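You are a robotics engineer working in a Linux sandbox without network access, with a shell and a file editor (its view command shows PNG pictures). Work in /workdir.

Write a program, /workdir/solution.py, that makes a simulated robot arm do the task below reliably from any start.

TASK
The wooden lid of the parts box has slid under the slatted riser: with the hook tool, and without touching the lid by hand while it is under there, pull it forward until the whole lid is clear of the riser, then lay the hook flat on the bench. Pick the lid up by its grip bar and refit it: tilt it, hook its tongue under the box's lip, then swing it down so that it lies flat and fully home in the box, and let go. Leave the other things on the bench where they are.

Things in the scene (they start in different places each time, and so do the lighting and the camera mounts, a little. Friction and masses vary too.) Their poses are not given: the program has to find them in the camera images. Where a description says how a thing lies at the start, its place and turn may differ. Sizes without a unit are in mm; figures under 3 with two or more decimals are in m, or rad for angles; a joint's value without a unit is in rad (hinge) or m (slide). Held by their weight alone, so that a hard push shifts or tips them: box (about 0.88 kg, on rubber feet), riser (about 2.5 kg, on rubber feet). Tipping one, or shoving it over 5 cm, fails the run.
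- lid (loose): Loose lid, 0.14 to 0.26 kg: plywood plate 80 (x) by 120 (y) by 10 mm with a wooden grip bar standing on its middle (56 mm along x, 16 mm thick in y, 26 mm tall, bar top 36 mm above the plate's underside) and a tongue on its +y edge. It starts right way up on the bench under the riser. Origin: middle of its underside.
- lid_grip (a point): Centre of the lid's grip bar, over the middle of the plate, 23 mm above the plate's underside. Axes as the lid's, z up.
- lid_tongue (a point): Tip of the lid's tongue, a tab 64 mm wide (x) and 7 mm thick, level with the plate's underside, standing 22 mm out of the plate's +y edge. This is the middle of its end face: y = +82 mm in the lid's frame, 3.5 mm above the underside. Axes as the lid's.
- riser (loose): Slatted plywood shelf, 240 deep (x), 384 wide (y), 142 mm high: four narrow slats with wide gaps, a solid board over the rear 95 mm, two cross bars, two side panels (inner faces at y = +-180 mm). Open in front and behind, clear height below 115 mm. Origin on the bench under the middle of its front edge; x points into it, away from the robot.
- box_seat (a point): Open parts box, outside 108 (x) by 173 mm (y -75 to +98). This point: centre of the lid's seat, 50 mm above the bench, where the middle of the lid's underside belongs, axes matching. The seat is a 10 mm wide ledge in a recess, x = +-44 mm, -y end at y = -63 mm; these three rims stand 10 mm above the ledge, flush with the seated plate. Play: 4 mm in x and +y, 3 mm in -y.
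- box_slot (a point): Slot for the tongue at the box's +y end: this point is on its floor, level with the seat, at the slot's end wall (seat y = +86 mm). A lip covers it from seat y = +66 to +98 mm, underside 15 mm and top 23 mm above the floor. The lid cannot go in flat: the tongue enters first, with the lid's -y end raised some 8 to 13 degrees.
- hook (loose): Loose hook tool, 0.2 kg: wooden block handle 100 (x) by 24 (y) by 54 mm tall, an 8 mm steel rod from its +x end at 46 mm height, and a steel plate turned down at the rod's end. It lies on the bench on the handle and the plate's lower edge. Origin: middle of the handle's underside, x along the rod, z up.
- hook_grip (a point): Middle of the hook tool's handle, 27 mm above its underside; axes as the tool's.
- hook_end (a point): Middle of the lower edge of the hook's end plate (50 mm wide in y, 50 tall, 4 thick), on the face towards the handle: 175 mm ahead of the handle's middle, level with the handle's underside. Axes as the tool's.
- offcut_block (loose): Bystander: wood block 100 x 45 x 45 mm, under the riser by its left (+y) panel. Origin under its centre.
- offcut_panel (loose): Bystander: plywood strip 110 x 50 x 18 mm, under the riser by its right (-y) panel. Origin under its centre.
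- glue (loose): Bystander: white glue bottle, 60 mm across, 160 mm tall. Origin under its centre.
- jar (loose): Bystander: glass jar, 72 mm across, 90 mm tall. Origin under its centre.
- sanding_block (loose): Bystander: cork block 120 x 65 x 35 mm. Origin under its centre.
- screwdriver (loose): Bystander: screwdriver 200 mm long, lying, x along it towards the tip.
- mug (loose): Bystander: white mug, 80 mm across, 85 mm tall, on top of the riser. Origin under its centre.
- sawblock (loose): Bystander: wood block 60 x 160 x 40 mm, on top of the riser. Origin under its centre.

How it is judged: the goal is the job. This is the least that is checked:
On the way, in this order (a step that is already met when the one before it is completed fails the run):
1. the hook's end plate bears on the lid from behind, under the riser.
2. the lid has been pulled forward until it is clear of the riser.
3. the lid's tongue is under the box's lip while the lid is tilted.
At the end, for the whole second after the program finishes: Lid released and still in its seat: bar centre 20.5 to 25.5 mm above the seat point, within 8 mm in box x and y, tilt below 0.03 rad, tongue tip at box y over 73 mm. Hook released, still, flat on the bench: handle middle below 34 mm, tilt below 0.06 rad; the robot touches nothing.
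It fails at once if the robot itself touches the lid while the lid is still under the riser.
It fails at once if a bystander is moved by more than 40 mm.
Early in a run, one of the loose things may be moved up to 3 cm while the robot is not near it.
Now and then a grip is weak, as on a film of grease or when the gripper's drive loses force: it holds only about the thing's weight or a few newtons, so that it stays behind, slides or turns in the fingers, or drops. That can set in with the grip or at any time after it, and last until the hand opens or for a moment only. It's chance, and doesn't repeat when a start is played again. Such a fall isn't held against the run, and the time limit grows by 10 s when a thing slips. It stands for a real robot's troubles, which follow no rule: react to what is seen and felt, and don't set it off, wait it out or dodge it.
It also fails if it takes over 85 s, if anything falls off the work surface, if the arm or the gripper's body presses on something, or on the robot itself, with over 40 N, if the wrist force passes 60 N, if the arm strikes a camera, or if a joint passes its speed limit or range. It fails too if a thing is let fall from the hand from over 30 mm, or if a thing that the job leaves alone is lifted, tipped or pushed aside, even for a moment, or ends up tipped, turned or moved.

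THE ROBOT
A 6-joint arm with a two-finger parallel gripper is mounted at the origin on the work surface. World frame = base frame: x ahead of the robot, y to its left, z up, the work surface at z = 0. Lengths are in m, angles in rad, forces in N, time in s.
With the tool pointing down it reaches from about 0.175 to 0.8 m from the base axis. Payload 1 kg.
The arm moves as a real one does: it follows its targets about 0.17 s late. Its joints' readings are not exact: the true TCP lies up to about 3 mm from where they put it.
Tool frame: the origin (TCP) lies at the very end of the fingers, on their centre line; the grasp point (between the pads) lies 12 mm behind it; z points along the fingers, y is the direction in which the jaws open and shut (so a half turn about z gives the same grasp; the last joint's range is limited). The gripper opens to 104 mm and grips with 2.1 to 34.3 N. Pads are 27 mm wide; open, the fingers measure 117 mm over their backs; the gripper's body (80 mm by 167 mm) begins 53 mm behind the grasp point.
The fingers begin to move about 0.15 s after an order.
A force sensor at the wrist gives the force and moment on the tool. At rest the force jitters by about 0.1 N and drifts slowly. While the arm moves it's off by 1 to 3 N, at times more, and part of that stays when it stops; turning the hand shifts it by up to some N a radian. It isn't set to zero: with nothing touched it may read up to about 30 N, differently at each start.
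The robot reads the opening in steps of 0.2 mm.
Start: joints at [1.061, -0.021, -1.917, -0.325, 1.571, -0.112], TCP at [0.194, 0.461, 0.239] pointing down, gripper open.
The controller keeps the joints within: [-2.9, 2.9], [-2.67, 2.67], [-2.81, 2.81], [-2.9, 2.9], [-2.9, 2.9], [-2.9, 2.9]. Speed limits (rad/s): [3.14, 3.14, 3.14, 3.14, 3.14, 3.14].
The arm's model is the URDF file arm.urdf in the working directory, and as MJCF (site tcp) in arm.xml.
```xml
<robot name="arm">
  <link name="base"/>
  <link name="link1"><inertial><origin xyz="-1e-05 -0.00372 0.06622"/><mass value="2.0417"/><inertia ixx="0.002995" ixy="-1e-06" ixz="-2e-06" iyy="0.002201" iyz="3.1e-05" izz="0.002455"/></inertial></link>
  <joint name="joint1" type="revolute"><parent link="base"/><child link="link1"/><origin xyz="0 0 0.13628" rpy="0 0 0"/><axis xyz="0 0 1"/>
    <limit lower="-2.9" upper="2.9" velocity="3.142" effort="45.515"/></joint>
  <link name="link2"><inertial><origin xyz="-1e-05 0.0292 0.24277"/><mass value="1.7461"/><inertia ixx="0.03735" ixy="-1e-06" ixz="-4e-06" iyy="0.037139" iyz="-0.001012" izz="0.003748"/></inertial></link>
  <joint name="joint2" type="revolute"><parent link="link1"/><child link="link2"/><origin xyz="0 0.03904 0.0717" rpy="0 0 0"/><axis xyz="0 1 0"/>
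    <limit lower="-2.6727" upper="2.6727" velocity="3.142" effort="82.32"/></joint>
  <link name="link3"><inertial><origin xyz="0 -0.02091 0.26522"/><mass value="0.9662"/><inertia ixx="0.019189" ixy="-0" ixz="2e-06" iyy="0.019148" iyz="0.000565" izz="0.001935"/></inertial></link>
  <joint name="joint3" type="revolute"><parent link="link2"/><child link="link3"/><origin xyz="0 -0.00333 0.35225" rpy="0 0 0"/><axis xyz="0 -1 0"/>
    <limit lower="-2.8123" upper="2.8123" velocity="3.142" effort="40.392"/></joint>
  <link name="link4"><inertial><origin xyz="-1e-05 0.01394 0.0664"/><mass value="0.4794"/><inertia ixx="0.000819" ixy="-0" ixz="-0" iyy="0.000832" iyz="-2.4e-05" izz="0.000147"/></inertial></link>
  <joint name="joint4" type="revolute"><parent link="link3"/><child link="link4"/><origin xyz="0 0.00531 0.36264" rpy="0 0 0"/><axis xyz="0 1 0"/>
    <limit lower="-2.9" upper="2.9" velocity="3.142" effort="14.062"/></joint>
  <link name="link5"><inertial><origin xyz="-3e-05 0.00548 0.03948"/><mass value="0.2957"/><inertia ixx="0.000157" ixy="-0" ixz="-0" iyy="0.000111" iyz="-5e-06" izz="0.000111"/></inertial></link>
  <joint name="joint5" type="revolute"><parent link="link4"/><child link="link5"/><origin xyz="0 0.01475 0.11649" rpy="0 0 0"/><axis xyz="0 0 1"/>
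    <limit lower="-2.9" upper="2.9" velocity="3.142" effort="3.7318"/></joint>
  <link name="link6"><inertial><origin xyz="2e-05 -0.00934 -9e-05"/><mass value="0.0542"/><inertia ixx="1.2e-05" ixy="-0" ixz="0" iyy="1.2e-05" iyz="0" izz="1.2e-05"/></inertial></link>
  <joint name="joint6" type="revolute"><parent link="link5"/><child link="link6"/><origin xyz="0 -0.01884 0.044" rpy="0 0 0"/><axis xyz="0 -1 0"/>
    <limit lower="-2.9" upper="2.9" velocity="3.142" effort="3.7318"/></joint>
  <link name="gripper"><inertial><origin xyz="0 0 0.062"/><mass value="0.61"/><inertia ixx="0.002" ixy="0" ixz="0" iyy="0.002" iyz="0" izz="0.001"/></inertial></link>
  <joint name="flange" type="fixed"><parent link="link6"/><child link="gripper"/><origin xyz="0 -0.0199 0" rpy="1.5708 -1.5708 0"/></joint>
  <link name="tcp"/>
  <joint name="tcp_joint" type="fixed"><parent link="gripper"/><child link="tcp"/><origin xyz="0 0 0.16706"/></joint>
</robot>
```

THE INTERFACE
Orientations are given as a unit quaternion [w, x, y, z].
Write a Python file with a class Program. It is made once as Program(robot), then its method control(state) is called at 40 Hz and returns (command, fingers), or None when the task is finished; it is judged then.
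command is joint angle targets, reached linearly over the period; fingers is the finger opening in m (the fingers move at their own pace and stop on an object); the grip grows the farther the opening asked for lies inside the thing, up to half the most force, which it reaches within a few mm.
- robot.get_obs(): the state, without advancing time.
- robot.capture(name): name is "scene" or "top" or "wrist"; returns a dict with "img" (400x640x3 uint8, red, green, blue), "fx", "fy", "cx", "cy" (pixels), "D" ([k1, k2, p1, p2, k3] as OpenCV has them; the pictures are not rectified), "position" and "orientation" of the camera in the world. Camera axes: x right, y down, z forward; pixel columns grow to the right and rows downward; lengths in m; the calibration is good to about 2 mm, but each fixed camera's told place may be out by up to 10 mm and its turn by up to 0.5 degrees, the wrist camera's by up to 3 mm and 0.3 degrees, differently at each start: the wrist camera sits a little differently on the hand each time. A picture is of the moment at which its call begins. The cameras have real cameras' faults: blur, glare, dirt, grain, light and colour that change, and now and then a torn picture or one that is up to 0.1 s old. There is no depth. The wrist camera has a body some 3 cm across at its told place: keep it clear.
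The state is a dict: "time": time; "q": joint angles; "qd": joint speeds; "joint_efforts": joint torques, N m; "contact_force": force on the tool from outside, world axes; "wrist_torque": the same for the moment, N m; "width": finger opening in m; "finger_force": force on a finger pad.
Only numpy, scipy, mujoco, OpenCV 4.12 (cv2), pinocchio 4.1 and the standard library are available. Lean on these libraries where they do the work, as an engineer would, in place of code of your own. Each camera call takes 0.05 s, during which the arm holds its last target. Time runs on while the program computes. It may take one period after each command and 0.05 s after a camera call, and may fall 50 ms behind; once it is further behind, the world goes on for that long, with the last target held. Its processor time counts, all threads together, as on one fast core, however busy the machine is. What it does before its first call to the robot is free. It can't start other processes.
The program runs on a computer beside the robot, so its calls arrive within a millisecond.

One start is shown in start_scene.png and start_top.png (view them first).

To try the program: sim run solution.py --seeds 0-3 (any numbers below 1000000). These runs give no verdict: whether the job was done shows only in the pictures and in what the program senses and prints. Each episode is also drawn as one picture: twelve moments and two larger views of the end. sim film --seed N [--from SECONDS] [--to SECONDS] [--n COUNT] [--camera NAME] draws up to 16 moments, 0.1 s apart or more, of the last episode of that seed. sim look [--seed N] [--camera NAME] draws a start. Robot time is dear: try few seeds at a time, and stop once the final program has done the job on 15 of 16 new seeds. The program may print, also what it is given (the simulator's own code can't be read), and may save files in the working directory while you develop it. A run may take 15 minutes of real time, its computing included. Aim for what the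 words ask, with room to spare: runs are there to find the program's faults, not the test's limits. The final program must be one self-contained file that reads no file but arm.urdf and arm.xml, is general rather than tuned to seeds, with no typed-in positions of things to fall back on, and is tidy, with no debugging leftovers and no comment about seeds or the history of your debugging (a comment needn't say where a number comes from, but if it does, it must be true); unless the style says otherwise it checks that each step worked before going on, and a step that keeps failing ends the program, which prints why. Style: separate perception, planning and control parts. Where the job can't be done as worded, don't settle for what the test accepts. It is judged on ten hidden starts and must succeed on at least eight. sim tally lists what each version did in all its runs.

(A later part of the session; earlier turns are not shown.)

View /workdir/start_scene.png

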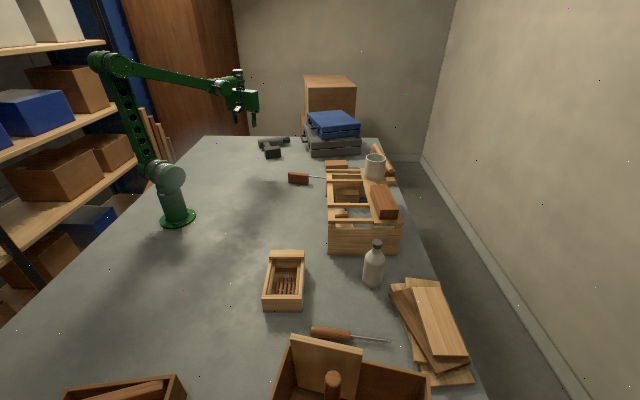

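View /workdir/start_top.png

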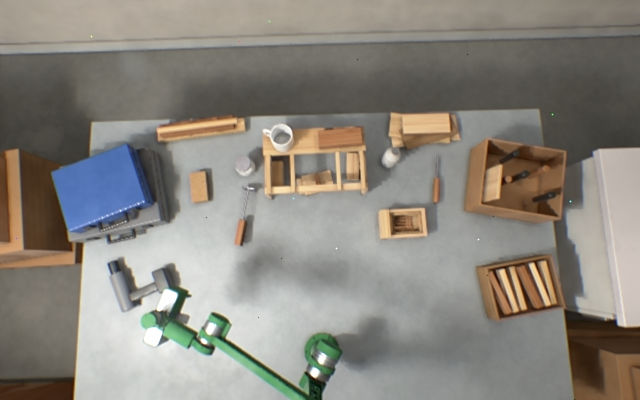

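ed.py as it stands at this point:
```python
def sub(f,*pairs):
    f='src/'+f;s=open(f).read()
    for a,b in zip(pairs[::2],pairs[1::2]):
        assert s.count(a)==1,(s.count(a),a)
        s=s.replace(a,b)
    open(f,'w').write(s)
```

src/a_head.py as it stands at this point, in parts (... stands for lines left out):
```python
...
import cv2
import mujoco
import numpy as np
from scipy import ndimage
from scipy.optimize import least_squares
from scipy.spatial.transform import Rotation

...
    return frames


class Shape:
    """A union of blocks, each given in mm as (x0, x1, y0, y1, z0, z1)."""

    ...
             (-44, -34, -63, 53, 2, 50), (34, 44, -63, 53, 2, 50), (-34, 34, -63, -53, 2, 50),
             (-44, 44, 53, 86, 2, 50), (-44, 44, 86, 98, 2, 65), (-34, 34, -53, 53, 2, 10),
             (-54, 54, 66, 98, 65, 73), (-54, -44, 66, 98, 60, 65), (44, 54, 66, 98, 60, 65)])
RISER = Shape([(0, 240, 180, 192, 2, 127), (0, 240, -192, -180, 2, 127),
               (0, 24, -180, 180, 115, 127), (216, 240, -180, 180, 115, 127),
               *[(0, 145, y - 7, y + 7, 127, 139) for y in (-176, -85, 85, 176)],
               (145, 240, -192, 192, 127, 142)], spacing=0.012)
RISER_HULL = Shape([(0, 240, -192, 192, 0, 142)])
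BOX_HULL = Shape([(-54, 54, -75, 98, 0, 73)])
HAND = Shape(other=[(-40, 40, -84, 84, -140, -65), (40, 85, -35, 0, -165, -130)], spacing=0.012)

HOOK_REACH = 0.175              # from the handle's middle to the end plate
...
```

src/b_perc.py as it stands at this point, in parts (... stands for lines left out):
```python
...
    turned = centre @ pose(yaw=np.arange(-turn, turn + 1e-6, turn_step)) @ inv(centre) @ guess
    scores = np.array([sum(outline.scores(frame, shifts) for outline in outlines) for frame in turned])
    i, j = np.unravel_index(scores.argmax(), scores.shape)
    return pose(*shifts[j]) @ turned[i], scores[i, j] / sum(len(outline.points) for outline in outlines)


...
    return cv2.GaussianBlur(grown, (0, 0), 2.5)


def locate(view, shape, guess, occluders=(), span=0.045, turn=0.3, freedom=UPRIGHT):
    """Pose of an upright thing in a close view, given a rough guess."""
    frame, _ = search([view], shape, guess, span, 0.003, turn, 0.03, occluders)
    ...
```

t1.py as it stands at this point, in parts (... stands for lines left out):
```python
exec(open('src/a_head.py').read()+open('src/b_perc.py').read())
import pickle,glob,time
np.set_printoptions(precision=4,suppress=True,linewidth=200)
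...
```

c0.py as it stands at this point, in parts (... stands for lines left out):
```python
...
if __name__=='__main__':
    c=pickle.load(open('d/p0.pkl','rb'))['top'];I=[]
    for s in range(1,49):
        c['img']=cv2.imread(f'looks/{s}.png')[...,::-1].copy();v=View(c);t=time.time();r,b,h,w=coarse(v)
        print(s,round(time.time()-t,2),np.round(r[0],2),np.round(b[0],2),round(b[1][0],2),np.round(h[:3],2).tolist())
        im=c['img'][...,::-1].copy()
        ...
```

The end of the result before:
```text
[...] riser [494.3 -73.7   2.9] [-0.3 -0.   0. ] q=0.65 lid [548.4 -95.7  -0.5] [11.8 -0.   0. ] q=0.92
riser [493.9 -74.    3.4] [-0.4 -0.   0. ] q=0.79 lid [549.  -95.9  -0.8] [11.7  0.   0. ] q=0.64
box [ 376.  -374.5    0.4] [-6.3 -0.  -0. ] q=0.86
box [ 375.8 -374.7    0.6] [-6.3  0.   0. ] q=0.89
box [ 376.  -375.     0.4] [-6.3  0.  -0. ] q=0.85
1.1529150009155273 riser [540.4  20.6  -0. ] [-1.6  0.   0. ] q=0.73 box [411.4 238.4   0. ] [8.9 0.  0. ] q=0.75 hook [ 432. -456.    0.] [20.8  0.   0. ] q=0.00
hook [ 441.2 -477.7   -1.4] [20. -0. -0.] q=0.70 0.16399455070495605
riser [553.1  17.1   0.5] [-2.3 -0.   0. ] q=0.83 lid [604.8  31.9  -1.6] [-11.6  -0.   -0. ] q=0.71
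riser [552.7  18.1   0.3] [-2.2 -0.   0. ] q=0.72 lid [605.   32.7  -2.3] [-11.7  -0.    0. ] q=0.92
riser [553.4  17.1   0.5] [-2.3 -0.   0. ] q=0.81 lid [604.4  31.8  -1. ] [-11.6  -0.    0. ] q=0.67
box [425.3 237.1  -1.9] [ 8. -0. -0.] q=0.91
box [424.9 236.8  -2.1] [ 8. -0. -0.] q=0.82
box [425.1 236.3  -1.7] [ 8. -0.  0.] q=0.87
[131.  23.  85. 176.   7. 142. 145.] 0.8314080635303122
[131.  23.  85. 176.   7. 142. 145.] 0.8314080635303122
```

```bash
cd /workdir; python - <<'E'
from ed import sub
sub('a_head.py','''[(0, 240, 180, 192, 2, 127), (0, 240, -192, -180, 2, 127),
               (0, 24, -180, 180, 115, 127), (216, 240, -180, 180, 115, 127),
               *[(0, 145, y - 7, y + 7, 127, 139) for y in (-176, -85, 85, 176)],
               (145, 240, -192, 192, 127, 142)]''','''[(0, 240, 180, 192, 2, 130), (0, 240, -192, -180, 2, 130),
               (0, 24, -180, 180, 115, 130), (216, 240, -180, 180, 115, 130),
               *[(0, 145, y - 7, y + 7, 130, 142) for y in (-176, -85, 85, 176)],
               (145, 240, -192, 192, 130, 142)]''',
'from scipy import ndimage\n','from scipy import ndimage, sparse\n',
'''class Shape:''','''def polyline(*frames):
    return np.concatenate([interpolate(a, b) for a, b in zip(frames, frames[1:])])


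class Shape:''',
'(40, 85, -35, 0, -165, -130)], spacing=0.012)','(40, 85, -35, 0, -165, -130)], spacing=0.015)')
sub('b_perc.py','scores[i, j] / sum(len(outline.points) for outline in outlines)','scores[i, j] / (40 + sum(len(outline.points) for outline in outlines))')
s=open('src/b_perc.py').read()
s=s[:s.index('def locate(')]+'''def locate(view, shape, guesses, occluders=(), span=0.048, turn=0.3, freedom=UPRIGHT):
    """Pose of a thing in a close view, given rough guesses of which one is about right."""
    frame, _ = max((search([view], shape, guess, span, 0.003, turn, 0.03, occluders) for guess in guesses),
                   key=lambda each: each[1])
    frame, _ = search([view], shape, frame, 0.009, 0.001, 0.03, 0.015, occluders)
    return refine([view], shape, frame, freedom, occluders)


def locate_lid_at_box(view, box):
    """Pose of a lid that lies in or on the box, at any slant."""
    rests = [pose(z=SEAT_HEIGHT), pose(z=0.056, roll=-0.07), pose(z=0.060), pose(z=0.066, roll=0.1),
             pose(z=0.055, pitch=0.125), pose(z=0.055, pitch=-0.125)]
    fits = []
    for rest in rests:
        frame, _ = search([view], LID, box @ rest, 0.039, 0.003, 0.2, 0.04, [(BOX_LIP, box)])
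        fits.append(refine([view], LID, frame, FREE, [(BOX_LIP, box)], radii=(6, 3, 2)))
    return max(fits, key=lambda fit: fit.quality)


'''
open('src/b_perc.py','w').write(s)
sub('a_head.py','HAND = Shape(','BOX_LIP = Shape([(-54, 54, 65, 98, 65, 72)])\nHAND = Shape(')
E
cat > src/c_plan.py <<'E'
# =============================================================================
# Planning
# =============================================================================

TRAVEL_HEIGHT = 0.21            # of the fingertips, over the riser and the things beside it
CARRY_HEIGHT = 0.022            # things travel just off the bench, so that a slip leaves them upright
REACH_HEIGHT = 0.032            # of the hook: over the lid's plate, under the riser's cross bar
PULL_HEIGHT = 0.002
PULLED_OUT = 0.045              # the pull aims for this gap between lid and riser ...
LID_CLEAR = 0.020               # ... and this one is enough to pick the lid up
INSERT_TILT = np.radians(10)

Pull = namedtuple("Pull", "grasp approach reach_in draw park")      # a grasp and four hook paths


def hand_at(x=0.0, y=0.0, z=0.0, lean=0.0, yaw=0.0):
    """A tool pose, fingers down and camera towards +x; a positive lean takes the wrist back towards -x."""
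    return pose(x, y, z, yaw, -lean) @ POINTING_DOWN


def hook_grasp(x, lean=0.0, yaw=0.0):
    """Tool pose in the hook's frame that has the pads at x along the handle."""
    return hand_at(x, z=0.034, lean=lean, yaw=yaw) @ pose(z=0.012)


LID_GRASP = hand_at(x=0.002, z=0.016, lean=0.2)


def clearance(shape, frames, obstacle, obstacle_pose):
    """Least distance between an obstacle and a shape at a pose or along a path."""
    return obstacle.distance(transform(inv(obstacle_pose) @ frames, shape.edges[0])).min()


def gap_to_riser(lid, riser):
    """How far the whole lid is in front of the riser; negative while any of it is under."""
    return -transform(inv(riser) @ lid, LID.edges[0])[:, 0].max()


def tilted_lid(box, tip_y, tip_height, tilt=INSERT_TILT):
    """Lid pose with the tongue's lower edge at tip_y, tip_height over the slot's floor."""
    return box @ pose(y=tip_y, z=SEAT_HEIGHT + tip_height, roll=-tilt) @ pose(y=-TONGUE_TIP)


def tongue_under_lip(lid, box):
    x, y, z = transform(inv(box) @ lid, [[0, TONGUE_TIP, 0]])[0]
    return abs(x) < 0.02 and 0.064 < y < 0.092 and 0.04 < z < 0.062


class Planner:
    """Chooses grasps and paths.  `riser` and `box` are kept up to date by the task."""

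    def __init__(self, kinematics, riser, box):
        self.kinematics, self.riser, self.box = kinematics, riser, box

    @property
    def free_side(self):
        """+1 or -1: the side, in the riser's y, on which the box is not."""
        return -np.sign((inv(self.riser) @ self.box)[1, 3])

    def first_reachable(self, frames, what):
        for frame in frames:
            if self.kinematics.reachable(frame, margin=0.03):
                return frame
        raise StepFailed(f"the arm cannot reach {what}")

    def hook_viewpoint(self, hook, yaw=0.0):
        views = [level(hook) @ hand_at(x, z=0.24, yaw=yaw + turn) for turn in (0, np.pi) for x in (0.06, 0.02)]
        return self.first_reachable(views, "a view of the hook")

    def staging_pose(self):
        """Where the hook waits before it goes in: pointing at the riser, swung aside if the base is near."""
        for share in np.linspace(0, 1, 11):
            end = pose(-0.06, self.free_side * (0.05 + 0.1 * share), yaw=-self.free_side * 0.9 * share)
            hook = level(self.riser) @ end @ pose(-HOOK_REACH)
            if self.kinematics.reachable(hook @ hook_grasp(0, lean=0.3), margin=0.03):
                break
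        return hook

    def carry_grasp(self, hook):
        """A grasp near the hook's balance point from which the wrist can turn it to face the riser."""
        for x, yaw in product((0.03, 0.015, 0.0, -0.02), (0, np.pi)):
            grasp = hook_grasp(x, yaw=yaw)
            if (self.kinematics.reachable(hook @ grasp, margin=[0, 0, 0, 0, 0, 0.2])
                    and clearance(HAND, hook @ grasp, RISER_HULL, self.riser) > 0.008):
                return grasp
        raise StepFailed("there is no room to grasp the hook")

    def carry_path(self, hook, grasp, clutter):
        """Hook path along the bench to the staging pose, or as near to it as the wrist can turn.

        It is the cheapest way through a grid of places and headings of the hook's middle.
        """
        step, turns, middle = 0.02, 36, pose(0.06)
        start, goal = hook @ middle, self.staging_pose() @ middle
        ends = np.array([start[:2, 3], goal[:2, 3]]) - start[:2, 3]
        first = np.floor((ends.min(0) - (0.16, 0.1)) / step).astype(int)
        last = np.ceil((ends.max(0) + (0.06, 0.1)) / step).astype(int)
        cells = np.mgrid[first[0]:last[0] + 1, first[1]:last[1] + 1, :turns]
        size = cells.shape[1:]
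        x, y, yaw = (cells.reshape(3, -1).T * (step, step, 2 * np.pi / turns) + (*start[:2, 3], yaw_of(start))).T
        frames = pose(x, y, CARRY_HEIGHT, yaw) @ inv(middle)

        outline = [(along, 0, 0) for along in np.arange(-0.05, 0.16, 0.025)] + [(0.18, -0.025, 0), (0.18, 0.025, 0)]
        hand = transform(grasp, [(a, b, -0.065) for a in (-0.04, 0.04) for b in (-0.084, -0.04, 0.04, 0.084)])
        near_riser, near_box = self.nearness(RISER_HULL, self.riser), self.nearness(BOX_HULL, self.box)
        cost = (1 + self.worst(25 * clutter**2 + 100 * (near_riser + near_box), transform(frames, outline))
                + self.worst(100 * near_riser, transform(frames, hand)))
        free = self.kinematics.reachable(frames @ grasp, margin=[0.03, 0.03, 0.04, 0.03, 0.03, 0.1])

        index = np.arange(len(frames)).reshape(size)
        source = index[-first[0], -first[1], 0]
        free[source] = True
        links = []
        for move in product((-1, 0, 1), repeat=3):
            if move > (0, 0, 0):
                a, b = (each[1:-1, 1:-1].ravel() for each in (index, np.roll(index, move, (0, 1, 2))))
                a, b = a[free[a] & free[b]], b[free[a] & free[b]]
                links.append((a, b, (cost[a] + cost[b]) * np.linalg.norm(move)))
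        a, b, weights = map(np.concatenate, zip(*links))
        graph = sparse.csr_matrix((weights, (a, b)), shape=(len(frames),) * 2)
        total, previous = sparse.csgraph.dijkstra(graph, False, source, return_predecessors=True)

        heading_miss = np.abs(np.angle(np.exp(1j * (yaw - yaw_of(goal)))))
        miss = np.hypot(x - goal[0, 3], y - goal[1, 3]) + 0.15 * heading_miss
        route = [np.argmin(2000 * miss + 10 * cost + total)]
        while route[0] != source:
            route.insert(0, previous[route[0]])
        corners = np.column_stack([x[route], y[route], np.unwrap(yaw[route])])
        padded = np.pad(corners, ((2, 2), (0, 0)), "edge").repeat(4, axis=0)
        x, y, yaw = ndimage.gaussian_filter1d(padded, 4, axis=0, mode="nearest", truncate=2.5).T
        return pose(x, y, CARRY_HEIGHT, yaw) @ inv(middle)

    @staticmethod
    def nearness(hull, frame):
        """Bench map that falls from one on a thing to zero some way off it."""
        places = np.dstack([*(np.indices(MAP_SIZE) * MAP_CELL + MAP_ORIGIN[:, None, None]), np.full(MAP_SIZE, 0.02)])
        return np.maximum(1 - hull.distance(transform(inv(frame), places)) / 0.07, 0)**3

    @staticmethod
    def worst(bench_map, points):
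        """The highest map value under each row of points."""
        cells = np.moveaxis((points[..., :2] - MAP_ORIGIN) / MAP_CELL, -1, 0)
        return ndimage.map_coordinates(bench_map, cells, order=0, mode="nearest").max(-1)

    def pull(self, hook, lid):
        """The grasp and paths that draw the lid farthest out; of equals, the grasp nearest the balance point."""
        best, best_gap = None, -np.inf
        for x, lean in product((0.03, 0.02, 0.01, 0.0, -0.015, -0.03), (0.0, 0.15, 0.3, 0.45, -0.15)):
            plan = self.pull_with(hook_grasp(x, lean), hook, lid)
            if plan:
                gap = -(inv(self.riser) @ plan.draw[-1] @ pose(HOOK_REACH))[0, 3]
                if gap > PULLED_OUT - 0.012:
                    return plan
                if gap > best_gap + 0.004:
                    best, best_gap = plan, gap
        if best_gap < gap_to_riser(lid, self.riser) + 0.01:
            raise StepFailed("no grasp of the hook lets the arm pull the lid out")
        return best

    def pull_with(self, grasp, hook, lid):
        riser = level(self.riser)

        def end_at(x, y, z, yaw=0.0):
            """Hook pose from the place of its end plate in the riser's frame."""
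            return riser @ pose(x, y, z, yaw) @ pose(-HOOK_REACH)

        def in_reach(path):
            return self.kinematics.reachable(path @ grasp).all()

        lid_x, lid_y, _ = transform(inv(riser) @ lid, [[0, 0.005, 0]])[0]        # its balance point
        skew = abs(yaw_of(inv(riser) @ lid))
        back = lid_x + min(0.04 / np.cos(skew) + 0.025 * np.tan(skew), 0.085)
        end_x, end_y, _ = (inv(riser) @ hook @ pose(HOOK_REACH))[:3, 3]
        behind, lifted = back + 0.014, raised(hook, REACH_HEIGHT)

        if end_x > lid_x + 0.033 and abs(end_y - lid_y) < 0.018:
            behind, lid_y = end_x, end_y
            approaches = [polyline(raised(hook, 0.005), end_at(behind, lid_y, 0.005))]
            reach_in = polyline(approaches[0][-1], end_at(behind, lid_y, PULL_HEIGHT))
        else:
            # The plate passes over the lid beside the grip bar, on the side that has more room.
            inside = end_x > lid_x - 0.045
            side = np.sign(end_y - lid_y) if inside or abs(lid_y) < 0.015 else -np.sign(lid_y)
            lane, gate = lid_y + side * 0.05, max(lid_x - 0.06, min(end_x, behind))
            approaches = [polyline(lifted, end_at(gate, lane, REACH_HEIGHT, -self.free_side * swing))
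                          for swing in (0, 0.3, 0.6)]
            reach_in = polyline(end_at(behind, lane, REACH_HEIGHT), end_at(behind, lid_y, REACH_HEIGHT - 0.008),
                                end_at(behind, lid_y, PULL_HEIGHT))
        if clearance(HAND, reach_in @ grasp, RISER_HULL, riser) < 0.01:
            return None
        for approach in approaches:
            entry = interpolate(approach[-1], reach_in[0])
            way_in = np.concatenate([[hook], approach, entry])
            if in_reach(way_in) and clearance(HAND, way_in[::3] @ grasp, RISER_HULL, riser) > 0.01:
                break
        else:
            return None

        # The lid is drawn a little aslant if it would come out close to the box.
        for drift in self.free_side * np.array([0, 0.01, 0.02, 0.03]):
            drawn = riser @ pose(-PULLED_OUT - 0.04, lid_y - 0.005 + drift)
            if clearance(LID, drawn, BOX_HULL, self.box) > 0.03:
                break
        for stop in np.arange(-PULLED_OUT, behind - 0.01, 0.005):
            y = lid_y + drift
            park = polyline(end_at(stop + 0.012, y, 0.008),
                            end_at(min(stop + 0.012, -0.02), y + self.free_side * 0.15, 0.012))
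            draw = interpolate(reach_in[-1], end_at(stop, y, PULL_HEIGHT))
            finished = stop < -LID_CLEAR - 0.008
            if in_reach(draw) and (in_reach(park) or not finished):
                return Pull(grasp, approach, np.concatenate([entry, reach_in]), draw, park if finished else None)
        return None

    def lid_carry(self, lid, goal):
        """Lid path to a pose over the box: low until it is near the box, then up and over."""
        over = goal[2, 3] + 0.012
        low = interpolate(lid, level(goal, lid[2, 3]))
        near = [clearance(LID, each, BOX_HULL, self.box) < 0.04
                or clearance(LID, each, RISER_HULL, self.riser) < LID_CLEAR for each in low]
        rise = low[np.argmax(near)]
        corner = level(rise, over)
        if clearance(LID, interpolate(corner, goal), RISER_HULL, self.riser) < LID_CLEAR - 0.005:
            corner = pose(y=goal[1, 3] - corner[1, 3]) @ corner
        return polyline(lid, rise, level(rise, over), corner, raised(goal, 0.005), goal)


E
cat > src/d_ctrl.py <<'E'
# =============================================================================
# Control
# =============================================================================

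PERIOD = 0.025
JOINT_SPEED = 1.8


class Blocked(StepFailed):
    """The tool met more force than the move allows."""


class Slipped(StepFailed):
    """The held thing has moved in the fingers or left them."""


class Arm:
    """Guarded motion.  The moves are generators that yield one command per period."""

    def __init__(self, kinematics, state):
        self.kinematics = kinematics
        self.target, self.opening = np.array(state["q"]), state["width"]
        self.held_width = None
        self.forces = deque(maxlen=3)
        self.update(state)

    def update(self, state):
        self.state = state
        self.forces.append(state["contact_force"])

    @property
    def force(self):
        return np.mean(self.forces, axis=0)

    @property
    def tool(self):
        return self.kinematics.forward(self.state["q"])

    @property
    def aim(self):
        return self.kinematics.forward(self.target)

    def wait(self, seconds):
        for _ in range(round(seconds / PERIOD)):
            yield self.target, self.opening

    def trajectory(self, frames, speed, turn_speed):
        """Smooth joint targets, one per period, from the present target through the tool poses."""
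        frames = np.concatenate([interpolate(self.aim, frames[0]), frames])
        joints = self.kinematics.inverse(frames)
        jumps = np.abs(np.diff(joints, axis=0)).max(1)
        if not ((np.abs(joints) < self.kinematics.LIMITS + 0.02).all() and jumps.max() < 0.5):
            raise StepFailed("the path leaves the arm's reach")
        shifts = np.linalg.norm(np.diff(frames[:, :3, 3], axis=0), axis=1)
        turns = Rotation.from_matrix((inv(frames[:-1]) @ frames[1:])[:, :3, :3]).magnitude()
        times = np.r_[0, np.cumsum(np.max([shifts / speed, turns / turn_speed, jumps / JOINT_SPEED], axis=0) + 1e-6)]
        window = np.hanning(int((0.25 + 0.6 * speed) / PERIOD))
        ticks = np.arange(-(len(window) - 3) * PERIOD, times[-1] + (len(window) - 1) * PERIOD, PERIOD)
        return np.column_stack([np.convolve(np.interp(ticks, times, joint), window / window.sum(), "valid")
                                for joint in joints.T])

    def follow(self, frames, speed, turn_speed=1.2, force_limit=12.0, settle=0.0):
        """Take the tool through the poses; stop on too much force or on losing the held thing."""
        targets = self.trajectory(np.reshape(frames, (-1, 4, 4)), speed, turn_speed)
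        unloaded = self.force
        for self.target in [*targets, *[targets[-1]] * round(settle / PERIOD)]:
            yield self.target, self.opening
            load = np.linalg.norm(self.force - unloaded)
            if load > force_limit:
                self.target = np.array(self.state["q"])
                yield from self.wait(0.3)
                raise Blocked(f"the tool met a force of {load:.1f} N")
            if self.held_width and self.state["width"] < self.held_width - 0.004:
                yield from self.wait(0.3)
                raise Slipped("the fingers have closed on nothing")

    def travel(self, goal, height=TRAVEL_HEIGHT, settle=0.35):
        """Move the empty hand up to a safe height, across, and down to the goal."""
        start, end = (raised(each, max(height - each[2, 3], 0)) for each in (self.aim, goal))
        joints = np.linspace(self.kinematics.inverse(start), self.kinematics.inverse(end), 40)
        across = np.array([self.kinematics.forward(q) for q in joints])
        across[:, 2, 3] = np.linspace(start[2, 3], end[2, 3], len(across))
        path = np.concatenate([interpolate(self.aim, start), across, interpolate(end, goal)])
        yield from self.follow(path, speed=0.45, turn_speed=2.5, force_limit=18.0, settle=settle)

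    def lower_to_touch(self, goal, speed, force=3.0):
        """Move towards the goal until something bears; returns whether it did."""
        try:
            yield from self.follow(goal, speed, force_limit=force, settle=0.2)
        except Blocked:
            return True
        return False

    def grip(self, thickness):
        self.opening = 0.0
        widths = deque([np.inf], maxlen=5)
        yield from self.wait(0.25)
        for _ in range(round(1.5 / PERIOD)):
            widths.append(self.state["width"])
            if widths[0] - widths[-1] < 0.0003:
                break
            yield from self.wait(PERIOD)
        if abs(self.state["width"] - thickness) > 0.004:
            raise StepFailed(f"the fingers stopped {1000 * self.state['width']:.0f} mm apart, "
                             f"not {1000 * thickness:.0f} mm")
        self.held_width = self.state["width"]

    def release(self, opening):
        self.opening, self.held_width = opening, None
        for _ in range(round(1.5 / PERIOD)):
            if self.state["width"] > opening - 0.004:
                return
            yield from self.wait(PERIOD)
        raise StepFailed("the fingers do not open")


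E
cat > src/e_task.py <<'E'
# =============================================================================
# Task
# =============================================================================

ATTEMPTS = 4
GOOD_FIT = 0.5
HOOK_OPENING = 0.056
LID_OPENING = 0.044

# What the hand holds: its shape, its pose in the tool frame, how well that fitted,
# and the tool pose at which it was picked up.
Held = namedtuple("Held", "shape in_tool quality picked_at")


class Task:
    """The job, step by step, as generators of arm commands."""

    def __init__(self, robot, arm):
        self.robot, self.arm = robot, arm
        self.planner = self.top = self.hook = self.lid = self.held = None
        self.hook_guesses = []

    def run(self):
        try:
            yield from self.attempt("finding the things", self.survey)
            yield from self.attempt("bringing the hook to the riser", self.stage_hook, self.put_hook_down)
            yield from self.attempt("pulling the lid out", self.pull_lid_out, self.put_hook_down)
            yield from self.attempt("refitting the lid", self.refit_lid, self.put_lid_down)
            self.report("done: the lid is home and the hook lies on the bench")
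        except StepFailed as failure:
            self.report(f"giving up: {failure}")

    def attempt(self, name, step, recover=None):
        for _ in range(ATTEMPTS):
            try:
                self.report(name)
                return (yield from step())
            except StepFailed as failure:
                reason = str(failure)
                self.report(f"{name} failed: {reason}")
            if recover:
                yield from recover()
        raise StepFailed(f"{name} failed {ATTEMPTS} times, last because {reason}")

    def report(self, text):
        print(f"[{self.arm.state['time']:5.1f} s] {text}")

    # ---- looking ------------------------------------------------------------

    def view(self, camera):
        gripper = [(gripper_outline(self.arm.state["width"]), self.arm.tool)]
        return View([self.robot.capture(camera) for _ in range(3)], gripper)

    @staticmethod
    def checked(fit, name):
        if fit.quality < GOOD_FIT:
            raise StepFailed(f"the {name} is not to be seen (only {fit.quality:.0%} of its edges match)")
        return fit.pose

    def survey(self):
        yield from self.arm.wait(PERIOD)
        self.top = self.view("top")
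        riser = self.checked(find_riser(self.top), "riser")
        box = self.checked(find_box(self.top, riser), "box")
        self.planner = Planner(self.arm.kinematics, riser, box)
        self.hook_guesses = find_hooks([self.top, self.view("scene")], riser, box)

    def look_at_hook(self, guess, yaw=0.0):
        self.arm.opening = HOOK_OPENING
        yield from self.arm.travel(self.planner.hook_viewpoint(guess, yaw))
        return locate(self.view("wrist"), HOOK, [level(guess)], [(RISER, self.planner.riser)], span=0.054)

    def look_under_riser(self):
        riser = level(self.planner.riser)
        self.arm.opening = 0.1
        yield from self.arm.travel(riser @ hand_at(0.055, -0.018, TRAVEL_HEIGHT, lean=0.25))
        view = self.view("wrist")
        riser = self.planner.riser = self.checked(locate(view, RISER, [riser], span=0.054, turn=0.15), "riser")
        guesses = [level(riser) @ pose(x) for x in (0.0, 0.05, 0.1)]
        self.lid = self.checked(locate(view, LID, guesses, [(RISER, riser)], span=0.066, turn=0.6), "lid")

    def look_at_lid(self, height):
        self.arm.opening = LID_OPENING
        lid = level(self.lid)
        views = [lid @ hand_at(-0.035, -0.008, height, lean) for lean in (0.2, 0.0)]
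        yield from self.arm.travel(self.planner.first_reachable(views, "a view of the lid"), height)
        around = [(RISER, self.planner.riser), (BOX, self.planner.box), (HOOK, self.hook)]
        return locate(self.view("wrist"), LID, [lid], around, turn=0.6)

    def look_at_box(self):
        yield from self.arm.travel(level(self.planner.box) @ hand_at(-0.05, -0.006, 0.135, lean=0.2), 0.135)
        return self.view("wrist")

    # ---- holding ------------------------------------------------------------

    @property
    def held_pose(self):
        return self.arm.aim @ self.held.in_tool

    def pick(self, shape, frame, grasp, thickness, opening, height):
        """Come down along the fingers, grip, and measure how the thing sits in the hand."""
        self.arm.opening = opening
        yield from self.arm.travel(frame @ grasp @ pose(z=-0.06), height, settle=0.0)
        yield from self.arm.follow(frame @ grasp, speed=0.12, force_limit=8.0, settle=0.1)
        yield from self.arm.grip(thickness)
        fit = refine([self.view("wrist")], shape, self.arm.tool @ inv(grasp), IN_HAND_LEVEL, radii=(12, 6, 3, 2))
        self.held = Held(shape, inv(self.arm.tool) @ fit.pose, fit.quality, self.arm.aim)

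    def check_grip(self, tolerance):
        """Raise Slipped if some part of the held thing has moved in the hand by more than the tolerance."""
        shape, expected = self.held.shape, self.arm.tool @ self.held.in_tool
        fit = refine([self.view("wrist")], shape, expected, IN_HAND, radii=(8, 4, 2))
        moved = np.linalg.norm(transform(fit.pose, shape.edges[0]) - transform(expected, shape.edges[0]), axis=1).max()
        if moved > tolerance or fit.quality < 0.6 * self.held.quality:
            raise Slipped(f"it has slipped in the fingers (by {1000 * moved:.0f} mm, {fit.quality:.0%} of edges match)")

    def let_go(self, opening):
        yield from self.arm.release(opening)
        self.held = None
        yield from self.arm.follow(self.arm.aim @ pose(z=-0.045), speed=0.2)

    # ---- the hook -----------------------------------------------------------

    def stage_hook(self):
        """Carry the hook to the front of the riser, in two grasps if one turn of the wrist is not enough."""
        for _ in range(3):
            guess = self.hook
            if guess is None:
                if not self.hook_guesses:
                    raise StepFailed("nothing on the bench looks like the hook")
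                guess = self.hook_guesses.pop(0)
            fit = yield from self.look_at_hook(guess, yaw_of(self.planner.carry_grasp(guess)))
            hook = level(self.checked(fit, "hook"))
            if self.hook is None:
                self.clutter = ndimage.shift(clutter_map(self.top, guess), (hook - guess)[:2, 3] / MAP_CELL, order=1)
            self.hook = hook
            grasp = self.planner.carry_grasp(hook)
            path = self.planner.carry_path(hook, grasp, self.clutter)
            yield from self.pick(HOOK, hook, grasp, 0.024, HOOK_OPENING, 0.16)
            yield from self.arm.follow(path[0] @ grasp, speed=0.1, settle=0.3)
            self.check_grip(0.018)
            yield from self.arm.follow(path @ grasp, speed=0.22, turn_speed=1.5, force_limit=7.0)
            yield from self.put_hook_down()
            if abs(yaw_of(inv(self.planner.staging_pose()) @ self.hook)) < 1.0:
                return
        raise StepFailed("the hook cannot be turned to face the riser")

    def put_hook_down(self):
        """Set the hook on the bench where it is, let go and draw back."""
        if self.held:
            self.arm.held_width = None
            drop = self.held.picked_at[2, 3] - self.arm.aim[2, 3]
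            yield from self.arm.lower_to_touch(raised(self.arm.aim, drop), speed=0.04, force=5.0)
            self.hook = level(self.held_pose)
        if self.arm.aim[2, 3] < 0.1:
            yield from self.let_go(HOOK_OPENING)

    def pull_lid_out(self):
        """Pull until the lid is clear; near the base that takes a second stroke with a new grasp."""
        yield from self.look_under_riser()
        for _ in range(3):
            self.hook = level(self.checked((yield from self.look_at_hook(self.hook)), "hook"))
            plan = self.planner.pull(self.hook, level(self.lid))
            grasp = plan.grasp
            yield from self.pick(HOOK, self.hook, grasp, 0.024, HOOK_OPENING, 0.16)
            yield from self.arm.follow(plan.approach @ grasp, speed=0.12, force_limit=7.0, settle=0.3)
            self.check_grip(0.018)
            yield from self.arm.follow(plan.reach_in @ grasp, speed=0.1, force_limit=6.0, settle=0.15)
            yield from self.arm.follow(plan.draw @ grasp, speed=0.08, force_limit=10.0, settle=0.1)
            self.lid = level(plan.draw[-1]) @ pose(HOOK_REACH - 0.04, -0.005)
            if plan.park is not None:
                yield from self.arm.follow(plan.park @ grasp, speed=0.15, force_limit=7.0)
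            yield from self.put_hook_down()
            self.lid = self.checked((yield from self.look_at_lid(0.17)), "lid")
            if plan.park is not None and gap_to_riser(self.lid, self.planner.riser) > LID_CLEAR:
                return
        raise StepFailed("the lid is still under the riser")

    # ---- the lid ------------------------------------------------------------

    def refit_lid(self):
        view = yield from self.look_at_box()
        box = self.planner.box = self.checked(locate(view, BOX, [level(self.planner.box)], span=0.054), "box")
        yield from self.pick(LID, level(self.lid), LID_GRASP, 0.016, LID_OPENING, 0.12)
        grasp = inv(self.held.in_tool)
        yield from self.arm.follow(raised(self.arm.aim, CARRY_HEIGHT), speed=0.1, settle=0.3)
        self.check_grip(0.003)
        yield from self.arm.follow(self.planner.lid_carry(self.held_pose, tilted_lid(box, 0.057, 0.026)) @ grasp,
                                   speed=0.22, settle=0.35)
        self.check_grip(0.003)
        yield from self.arm.follow(tilted_lid(box, 0.059, 0.003) @ grasp, speed=0.04, force_limit=4.0, settle=0.2)
        yield from self.arm.follow(tilted_lid(box, 0.082, 0.002) @ grasp, speed=0.02, force_limit=4.0, settle=0.2)
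        swing = tilted_lid(box, 0.0825, np.linspace(0.002, 0.0015, 10), np.linspace(INSERT_TILT, 0, 10))
        yield from self.arm.follow(swing @ grasp, speed=0.02, turn_speed=0.15, force_limit=5.0, settle=0.2)
        yield from self.arm.lower_to_touch(raised(self.arm.aim, -0.004), speed=0.006, force=2.0)
        yield from self.let_go(LID_OPENING)
        view = yield from self.look_at_box()
        self.lid = self.checked(locate_lid_at_box(view, box), "lid")
        print(inv(box) @ self.lid)

    def put_lid_down(self):
        raise StepFailed("todo")
        yield


class Program:
    def __init__(self, robot):
        kinematics = Kinematics()
        for shape in (LID, HOOK, BOX, RISER, HAND):
            shape.edges     # sampled now, before the clock starts
        self.arm = Arm(kinematics, robot.get_obs())
        self.task = Task(robot, self.arm)
        self.commands = self.task.run()

    def control(self, state):
        self.arm.update(state)
        return next(self.commands, None)
E
cat > dbg_tail.py <<'E'

import pickle as _pk, os as _os, traceback as _tb, time as _tm
_LOG=dict(fits=[],states=[],views=[]);_P=[None]
_refine=refine
def refine(views,shape,guess,freedom,occluders=(),radii=(5,3,2)):
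    f=_refine(views,shape,guess,freedom,occluders,radii)
    nm=lambda s:[k for k,v in globals().items() if v is s][0]
    a=_P[0].arm
    _LOG['fits'].append(dict(t=a.state['time'],view=views[0].idx,shape=nm(shape),guess=guess,freedom=freedom,pose=f.pose,q=f.quality,occ=[(nm(s),T) for s,T in occluders],tool=a.tool))
    return f
def _view(self,camera):
    shots=[self.robot.capture(camera) for _ in range(3)];w=self.arm.state['width']
    v=View(shots,[(gripper_outline(w),self.arm.tool)]);v.idx=len(_LOG['views']);_LOG['views'].append((shots,w,self.arm.tool,camera,self.arm.state['time']));return v
Task.view=_view
_Base=Program
class Program(_Base):
    def __init__(s,r): super().__init__(r);_P[0]=s
    def inject(s,st,c): return c
    def control(s,st):
        try: c=super().control(st)
        except Exception: print(_tb.format_exc());c=None
        if c: c=s.inject(st,c)
        _LOG['states'].append((st,c))
        if c is None or (st['time']>84 and not hasattr(s,'sv')):
            s.sv=1;fn='d/run_%d.pkl'%(abs(_LOG['views'][0][0][0]['position'][0])*1e7%1e5);_pk.dump(_LOG,open(fn,'wb'));print(fn)
        return c
E
cat > build.sh <<'E'
cat src/[a-e]_*.py > solution.py; cat solution.py dbg_tail.py > dbg.py
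E
sh build.sh; sed -i "1s/.*/from solution import */" t1.py
cat > t3.py <<'E'
from t1 import *
import sys
c=pickle.load(open('d/p0.pkl','rb'))['top'];I=[];K=Kinematics()
for s in range(1,49):
    c['img']=cv2.imread(f'looks/{s}.png')[...,::-1].copy();v=View([c]*3);t=time.time()
    R=find_riser(v);B=find_box(v,R.pose);H=find_hooks([v],R.pose,B.pose)[0];t1=time.time()
    P=Planner(K,R.pose,B.pose);cl=clutter_map(v,H)
    im=v.from_above(v.image,.02)[...,::-1].copy();im[...,2]=im[...,2]*(1-.5*cl)+127*cl;im[...,:2]*=(1-.4*cl[...,None]);im=im.astype(np.uint8).copy()
    try:
        g=P.carry_grasp(H);path=P.carry_path(H,g,cl);t2=time.time()
        for T in list(path[::8])+[path[-1]]:
            p=((transform(T,[[-.05,0,0],[.177,0,0],[.177,.025,0],[.177,-.025,0]])[:,:2]-MAP_ORIGIN)/MAP_CELL)[:,::-1]
            cv2.polylines(im,[(p*16).astype(np.int32)],False,(255,0,0),1,cv2.LINE_AA,4)
        pl=P.pull(level(path[-1]),R.pose@pose(.055,.02,0,.2));t3=time.time()
        print(s,np.round([t1-t,t2-t1,t3-t2,R.quality,B.quality],2),R.pose[:2,3],'flip',round(yaw_of(g)),K.reachable(path@g).all(),'miss',round(yaw_of(inv(P.staging_pose())@path[-1]),2),'grasp',pl.grasp[0,2:],pl.park is not None)
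    except StepFailed as e: print(s,e)
    I.append(im[::-1,::-1][40:215,15:335])
cv2.imwrite('m.png',np.vstack([np.hstack(I[k:k+6]) for k in range(0,48,6)]))
E
python t3.py
```

View /workdir/m.png

```text
1 [1.1  0.2  0.02 0.82 0.76] [0.5797 0.053 ] flip 0 True miss -0.01 grasp [0.435  0.0352] True
2 [0.96 0.1  0.01 0.87 0.8 ] [0.5664 0.0037] flip 0 True miss -0.06 grasp [0.435  0.0352] True
3 [0.88 0.1  0.02 0.86 0.71] [0.6254 0.0268] flip 0 True miss 0.01 grasp [0.435  0.0352] True
4 [0.84 0.09 0.01 0.82 0.74] [0.5059 0.0793] flip 0 True miss -0.05 grasp [0.435  0.0352] True
5 [1.05 0.12 0.01 0.81 0.75] [0.6008 0.0436] flip 0 True miss -0.01 grasp [0.435  0.0352] True
6 [1.01 0.08 0.01 0.86 0.79] [0.5575 0.0209] flip 3 True miss 0.05 grasp [0.435  0.0352] True
7 [0.91 0.24 0.03 0.84 0.72] [0.6056 0.0815] flip 0 True miss -0.01 grasp [0.   0.01] True
8 [1.22 0.1  0.01 0.85 0.74] [0.5586 0.0631] flip 3 True miss -0.05 grasp [0.435  0.0352] True
9 [0.82 0.09 0.01 0.76 0.41] [0.6039 0.0107] flip 0 True miss -0.04 grasp [0.435  0.0352] True
10 [0.88 0.08 0.01 0.82 0.77] [0.602  0.0359] flip 0 True miss -0.06 grasp [0.435  0.0352] True
11 [0.87 0.11 0.01 0.81 0.73] [0.5431 0.0214] flip 0 True miss 0.07 grasp [0.435  0.0352] True
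12 [0.78 0.1  0.01 0.84 0.74] [0.5416 0.0059] flip 3 True miss 0.05 grasp [0.435  0.0352] True
13 [0.95 0.12 0.01 0.84 0.72] [0.5551 0.0736] flip 0 True miss -0.08 grasp [0.435  0.0352] True
14 [1.15 0.08 0.01 0.81 0.82] [0.6024 0.0285] flip 0 True miss 0.03 grasp [0.435  0.0352] True
15 [1.   0.08 0.01 0.85 0.8 ] [ 0.6576 -0.0088] flip 0 True miss -0.07 grasp [0.435  0.0352] True
16 [0.86 0.12 0.01 0.8  0.74] [0.5388 0.0319] flip 0 True miss -0.06 grasp [0.435  0.0352] True
17 [0.84 0.1  0.01 0.83 0.8 ] [0.639  0.0516] flip 0 True miss 0.02 grasp [0.435  0.0352] True
18 [0.9  0.11 0.02 0.8  0.74] [0.6384 0.0344] flip 3 True miss 0.34 grasp [0.435  0.0352] True
19 [0.87 0.09 0.01 0.87 0.77] [ 0.6066 -0.0364] flip 0 True miss 0.01 grasp [0.435  0.0352] True
20 [0.86 0.08 0.21 0.86 0.79] [ 0.4957 -0.0455] flip 0 True miss -0.09 grasp [0.   0.01] True
21 [0.89 0.13 0.02 0.84 0.79] [ 0.6017 -0.0135] flip 0 True miss 0.07 grasp [0.   0.01] True
22 [1.26 0.21 0.01 0.85 0.73] [0.5758 0.0311] flip 0 True miss 0.0 grasp [0.435  0.0352] True
23 [0.99 0.13 0.03 0.81 0.77] [0.6246 0.0533] flip 0 True miss -0.0 grasp [0.   0.01] True
24 [1.05 0.09 0.01 0.85 0.78] [ 0.5335 -0.0758] flip 0 True miss 0.03 grasp [0.435  0.0352] True
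25 [0.96 0.12 0.02 0.83 0.84] [0.5495 0.0456] flip 0 True miss -0.04 grasp [0.435  0.0352] True
26 [1.08 0.1  0.01 0.87 0.77] [ 0.588  -0.0148] flip 0 True miss 0.04 grasp [0.435  0.0352] True
27 [1.1  0.13 0.01 0.83 0.79] [0.5868 0.0292] flip 0 True miss -0.03 grasp [0.435  0.0352] True
28 [0.89 0.09 0.01 0.82 0.74] [ 0.555  -0.0151] flip 0 True miss -0.04 grasp [0.435  0.0352] True
29 [1.07 0.1  0.02 0.84 0.72] [ 0.5765 -0.0893] flip 0 True miss -0.06 grasp [0.2955 0.0235] True
30 [1.14 0.1  0.01 0.86 0.8 ] [0.5668 0.0106] flip 0 True miss 0.02 grasp [0.435  0.0352] True
31 [0.91 0.1  0.01 0.82 0.86] [0.5596 0.0501] flip 0 True miss -0.04 grasp [0.435  0.0352] True
32 [0.94 0.21 0.01 0.86 0.74] [0.5957 0.025 ] flip 0 True miss -0.05 grasp [0.435  0.0352] True
33 [1.15 0.11 0.01 0.79 0.22] [0.5824 0.0951] flip 0 True miss 0.07 grasp [0.435  0.0352] True
34 [0.91 0.12 0.03 0.84 0.84] [ 0.6006 -0.043 ] flip 3 True miss -0.02 grasp [0.   0.01] True
35 [0.81 0.09 0.01 0.79 0.85] [0.5952 0.0437] flip 0 True miss 0.08 grasp [0.435  0.0352] True
36 [0.98 0.13 0.01 0.82 0.83] [0.6628 0.0686] flip 0 True miss 0.03 grasp [0.435  0.0352] True
37 [1.17 0.12 0.01 0.87 0.77] [ 0.5859 -0.0434] flip 3 True miss -0.31 grasp [0.435  0.0352] True
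38 [1.1  0.09 0.03 0.85 0.82] [ 0.5595 -0.0327] flip 0 True miss -0.09 grasp [0.   0.01] True
39 [1.27 0.25 0.01 0.8  0.8 ] [0.5879 0.0251] flip 0 True miss -0.03 grasp [0.435  0.0352] True
40 [0.84 0.09 0.01 0.84 0.76] [ 0.6027 -0.0315] flip 0 True miss 0.0 grasp [0.435  0.0352] True
41 [0.92 0.1  0.03 0.84 0.78] [0.6165 0.0378] flip 0 True miss 0.02 grasp [0.   0.01] True
42 [0.99 0.11 0.01 0.82 0.72] [0.5273 0.0255] flip 0 True miss 0.05 grasp [0.435  0.0352] True
43 [0.95 0.13 0.02 0.79 0.79] [ 0.6112 -0.0258] flip 3 True miss 0.33 grasp [0.435  0.0352] True
44 [1.   0.12 0.01 0.82 0.77] [ 0.6246 -0.0204] flip 0 True miss -0.01 grasp [0.435  0.0352] True
45 [0.82 0.09 0.01 0.71 0.76] [ 0.5915 -0.0182] flip 0 True miss 0.08 grasp [0.435  0.0352] True
46 [0.88 0.07 0.01 0.86 0.77] [ 0.5886 -0.0515] flip 0 True miss 0.02 grasp [0.435  0.0352] True
47 [0.89 0.09 0.03 0.82 0.82] [ 0.6038 -0.0077] flip 0 True miss -0.01 grasp [0.   0.01] True
48 [0.95 0.09 0.01 0.81 0.72] [0.6362 0.0277] flip 0 True miss -0.08 grasp [0.435  0.0352] True
```

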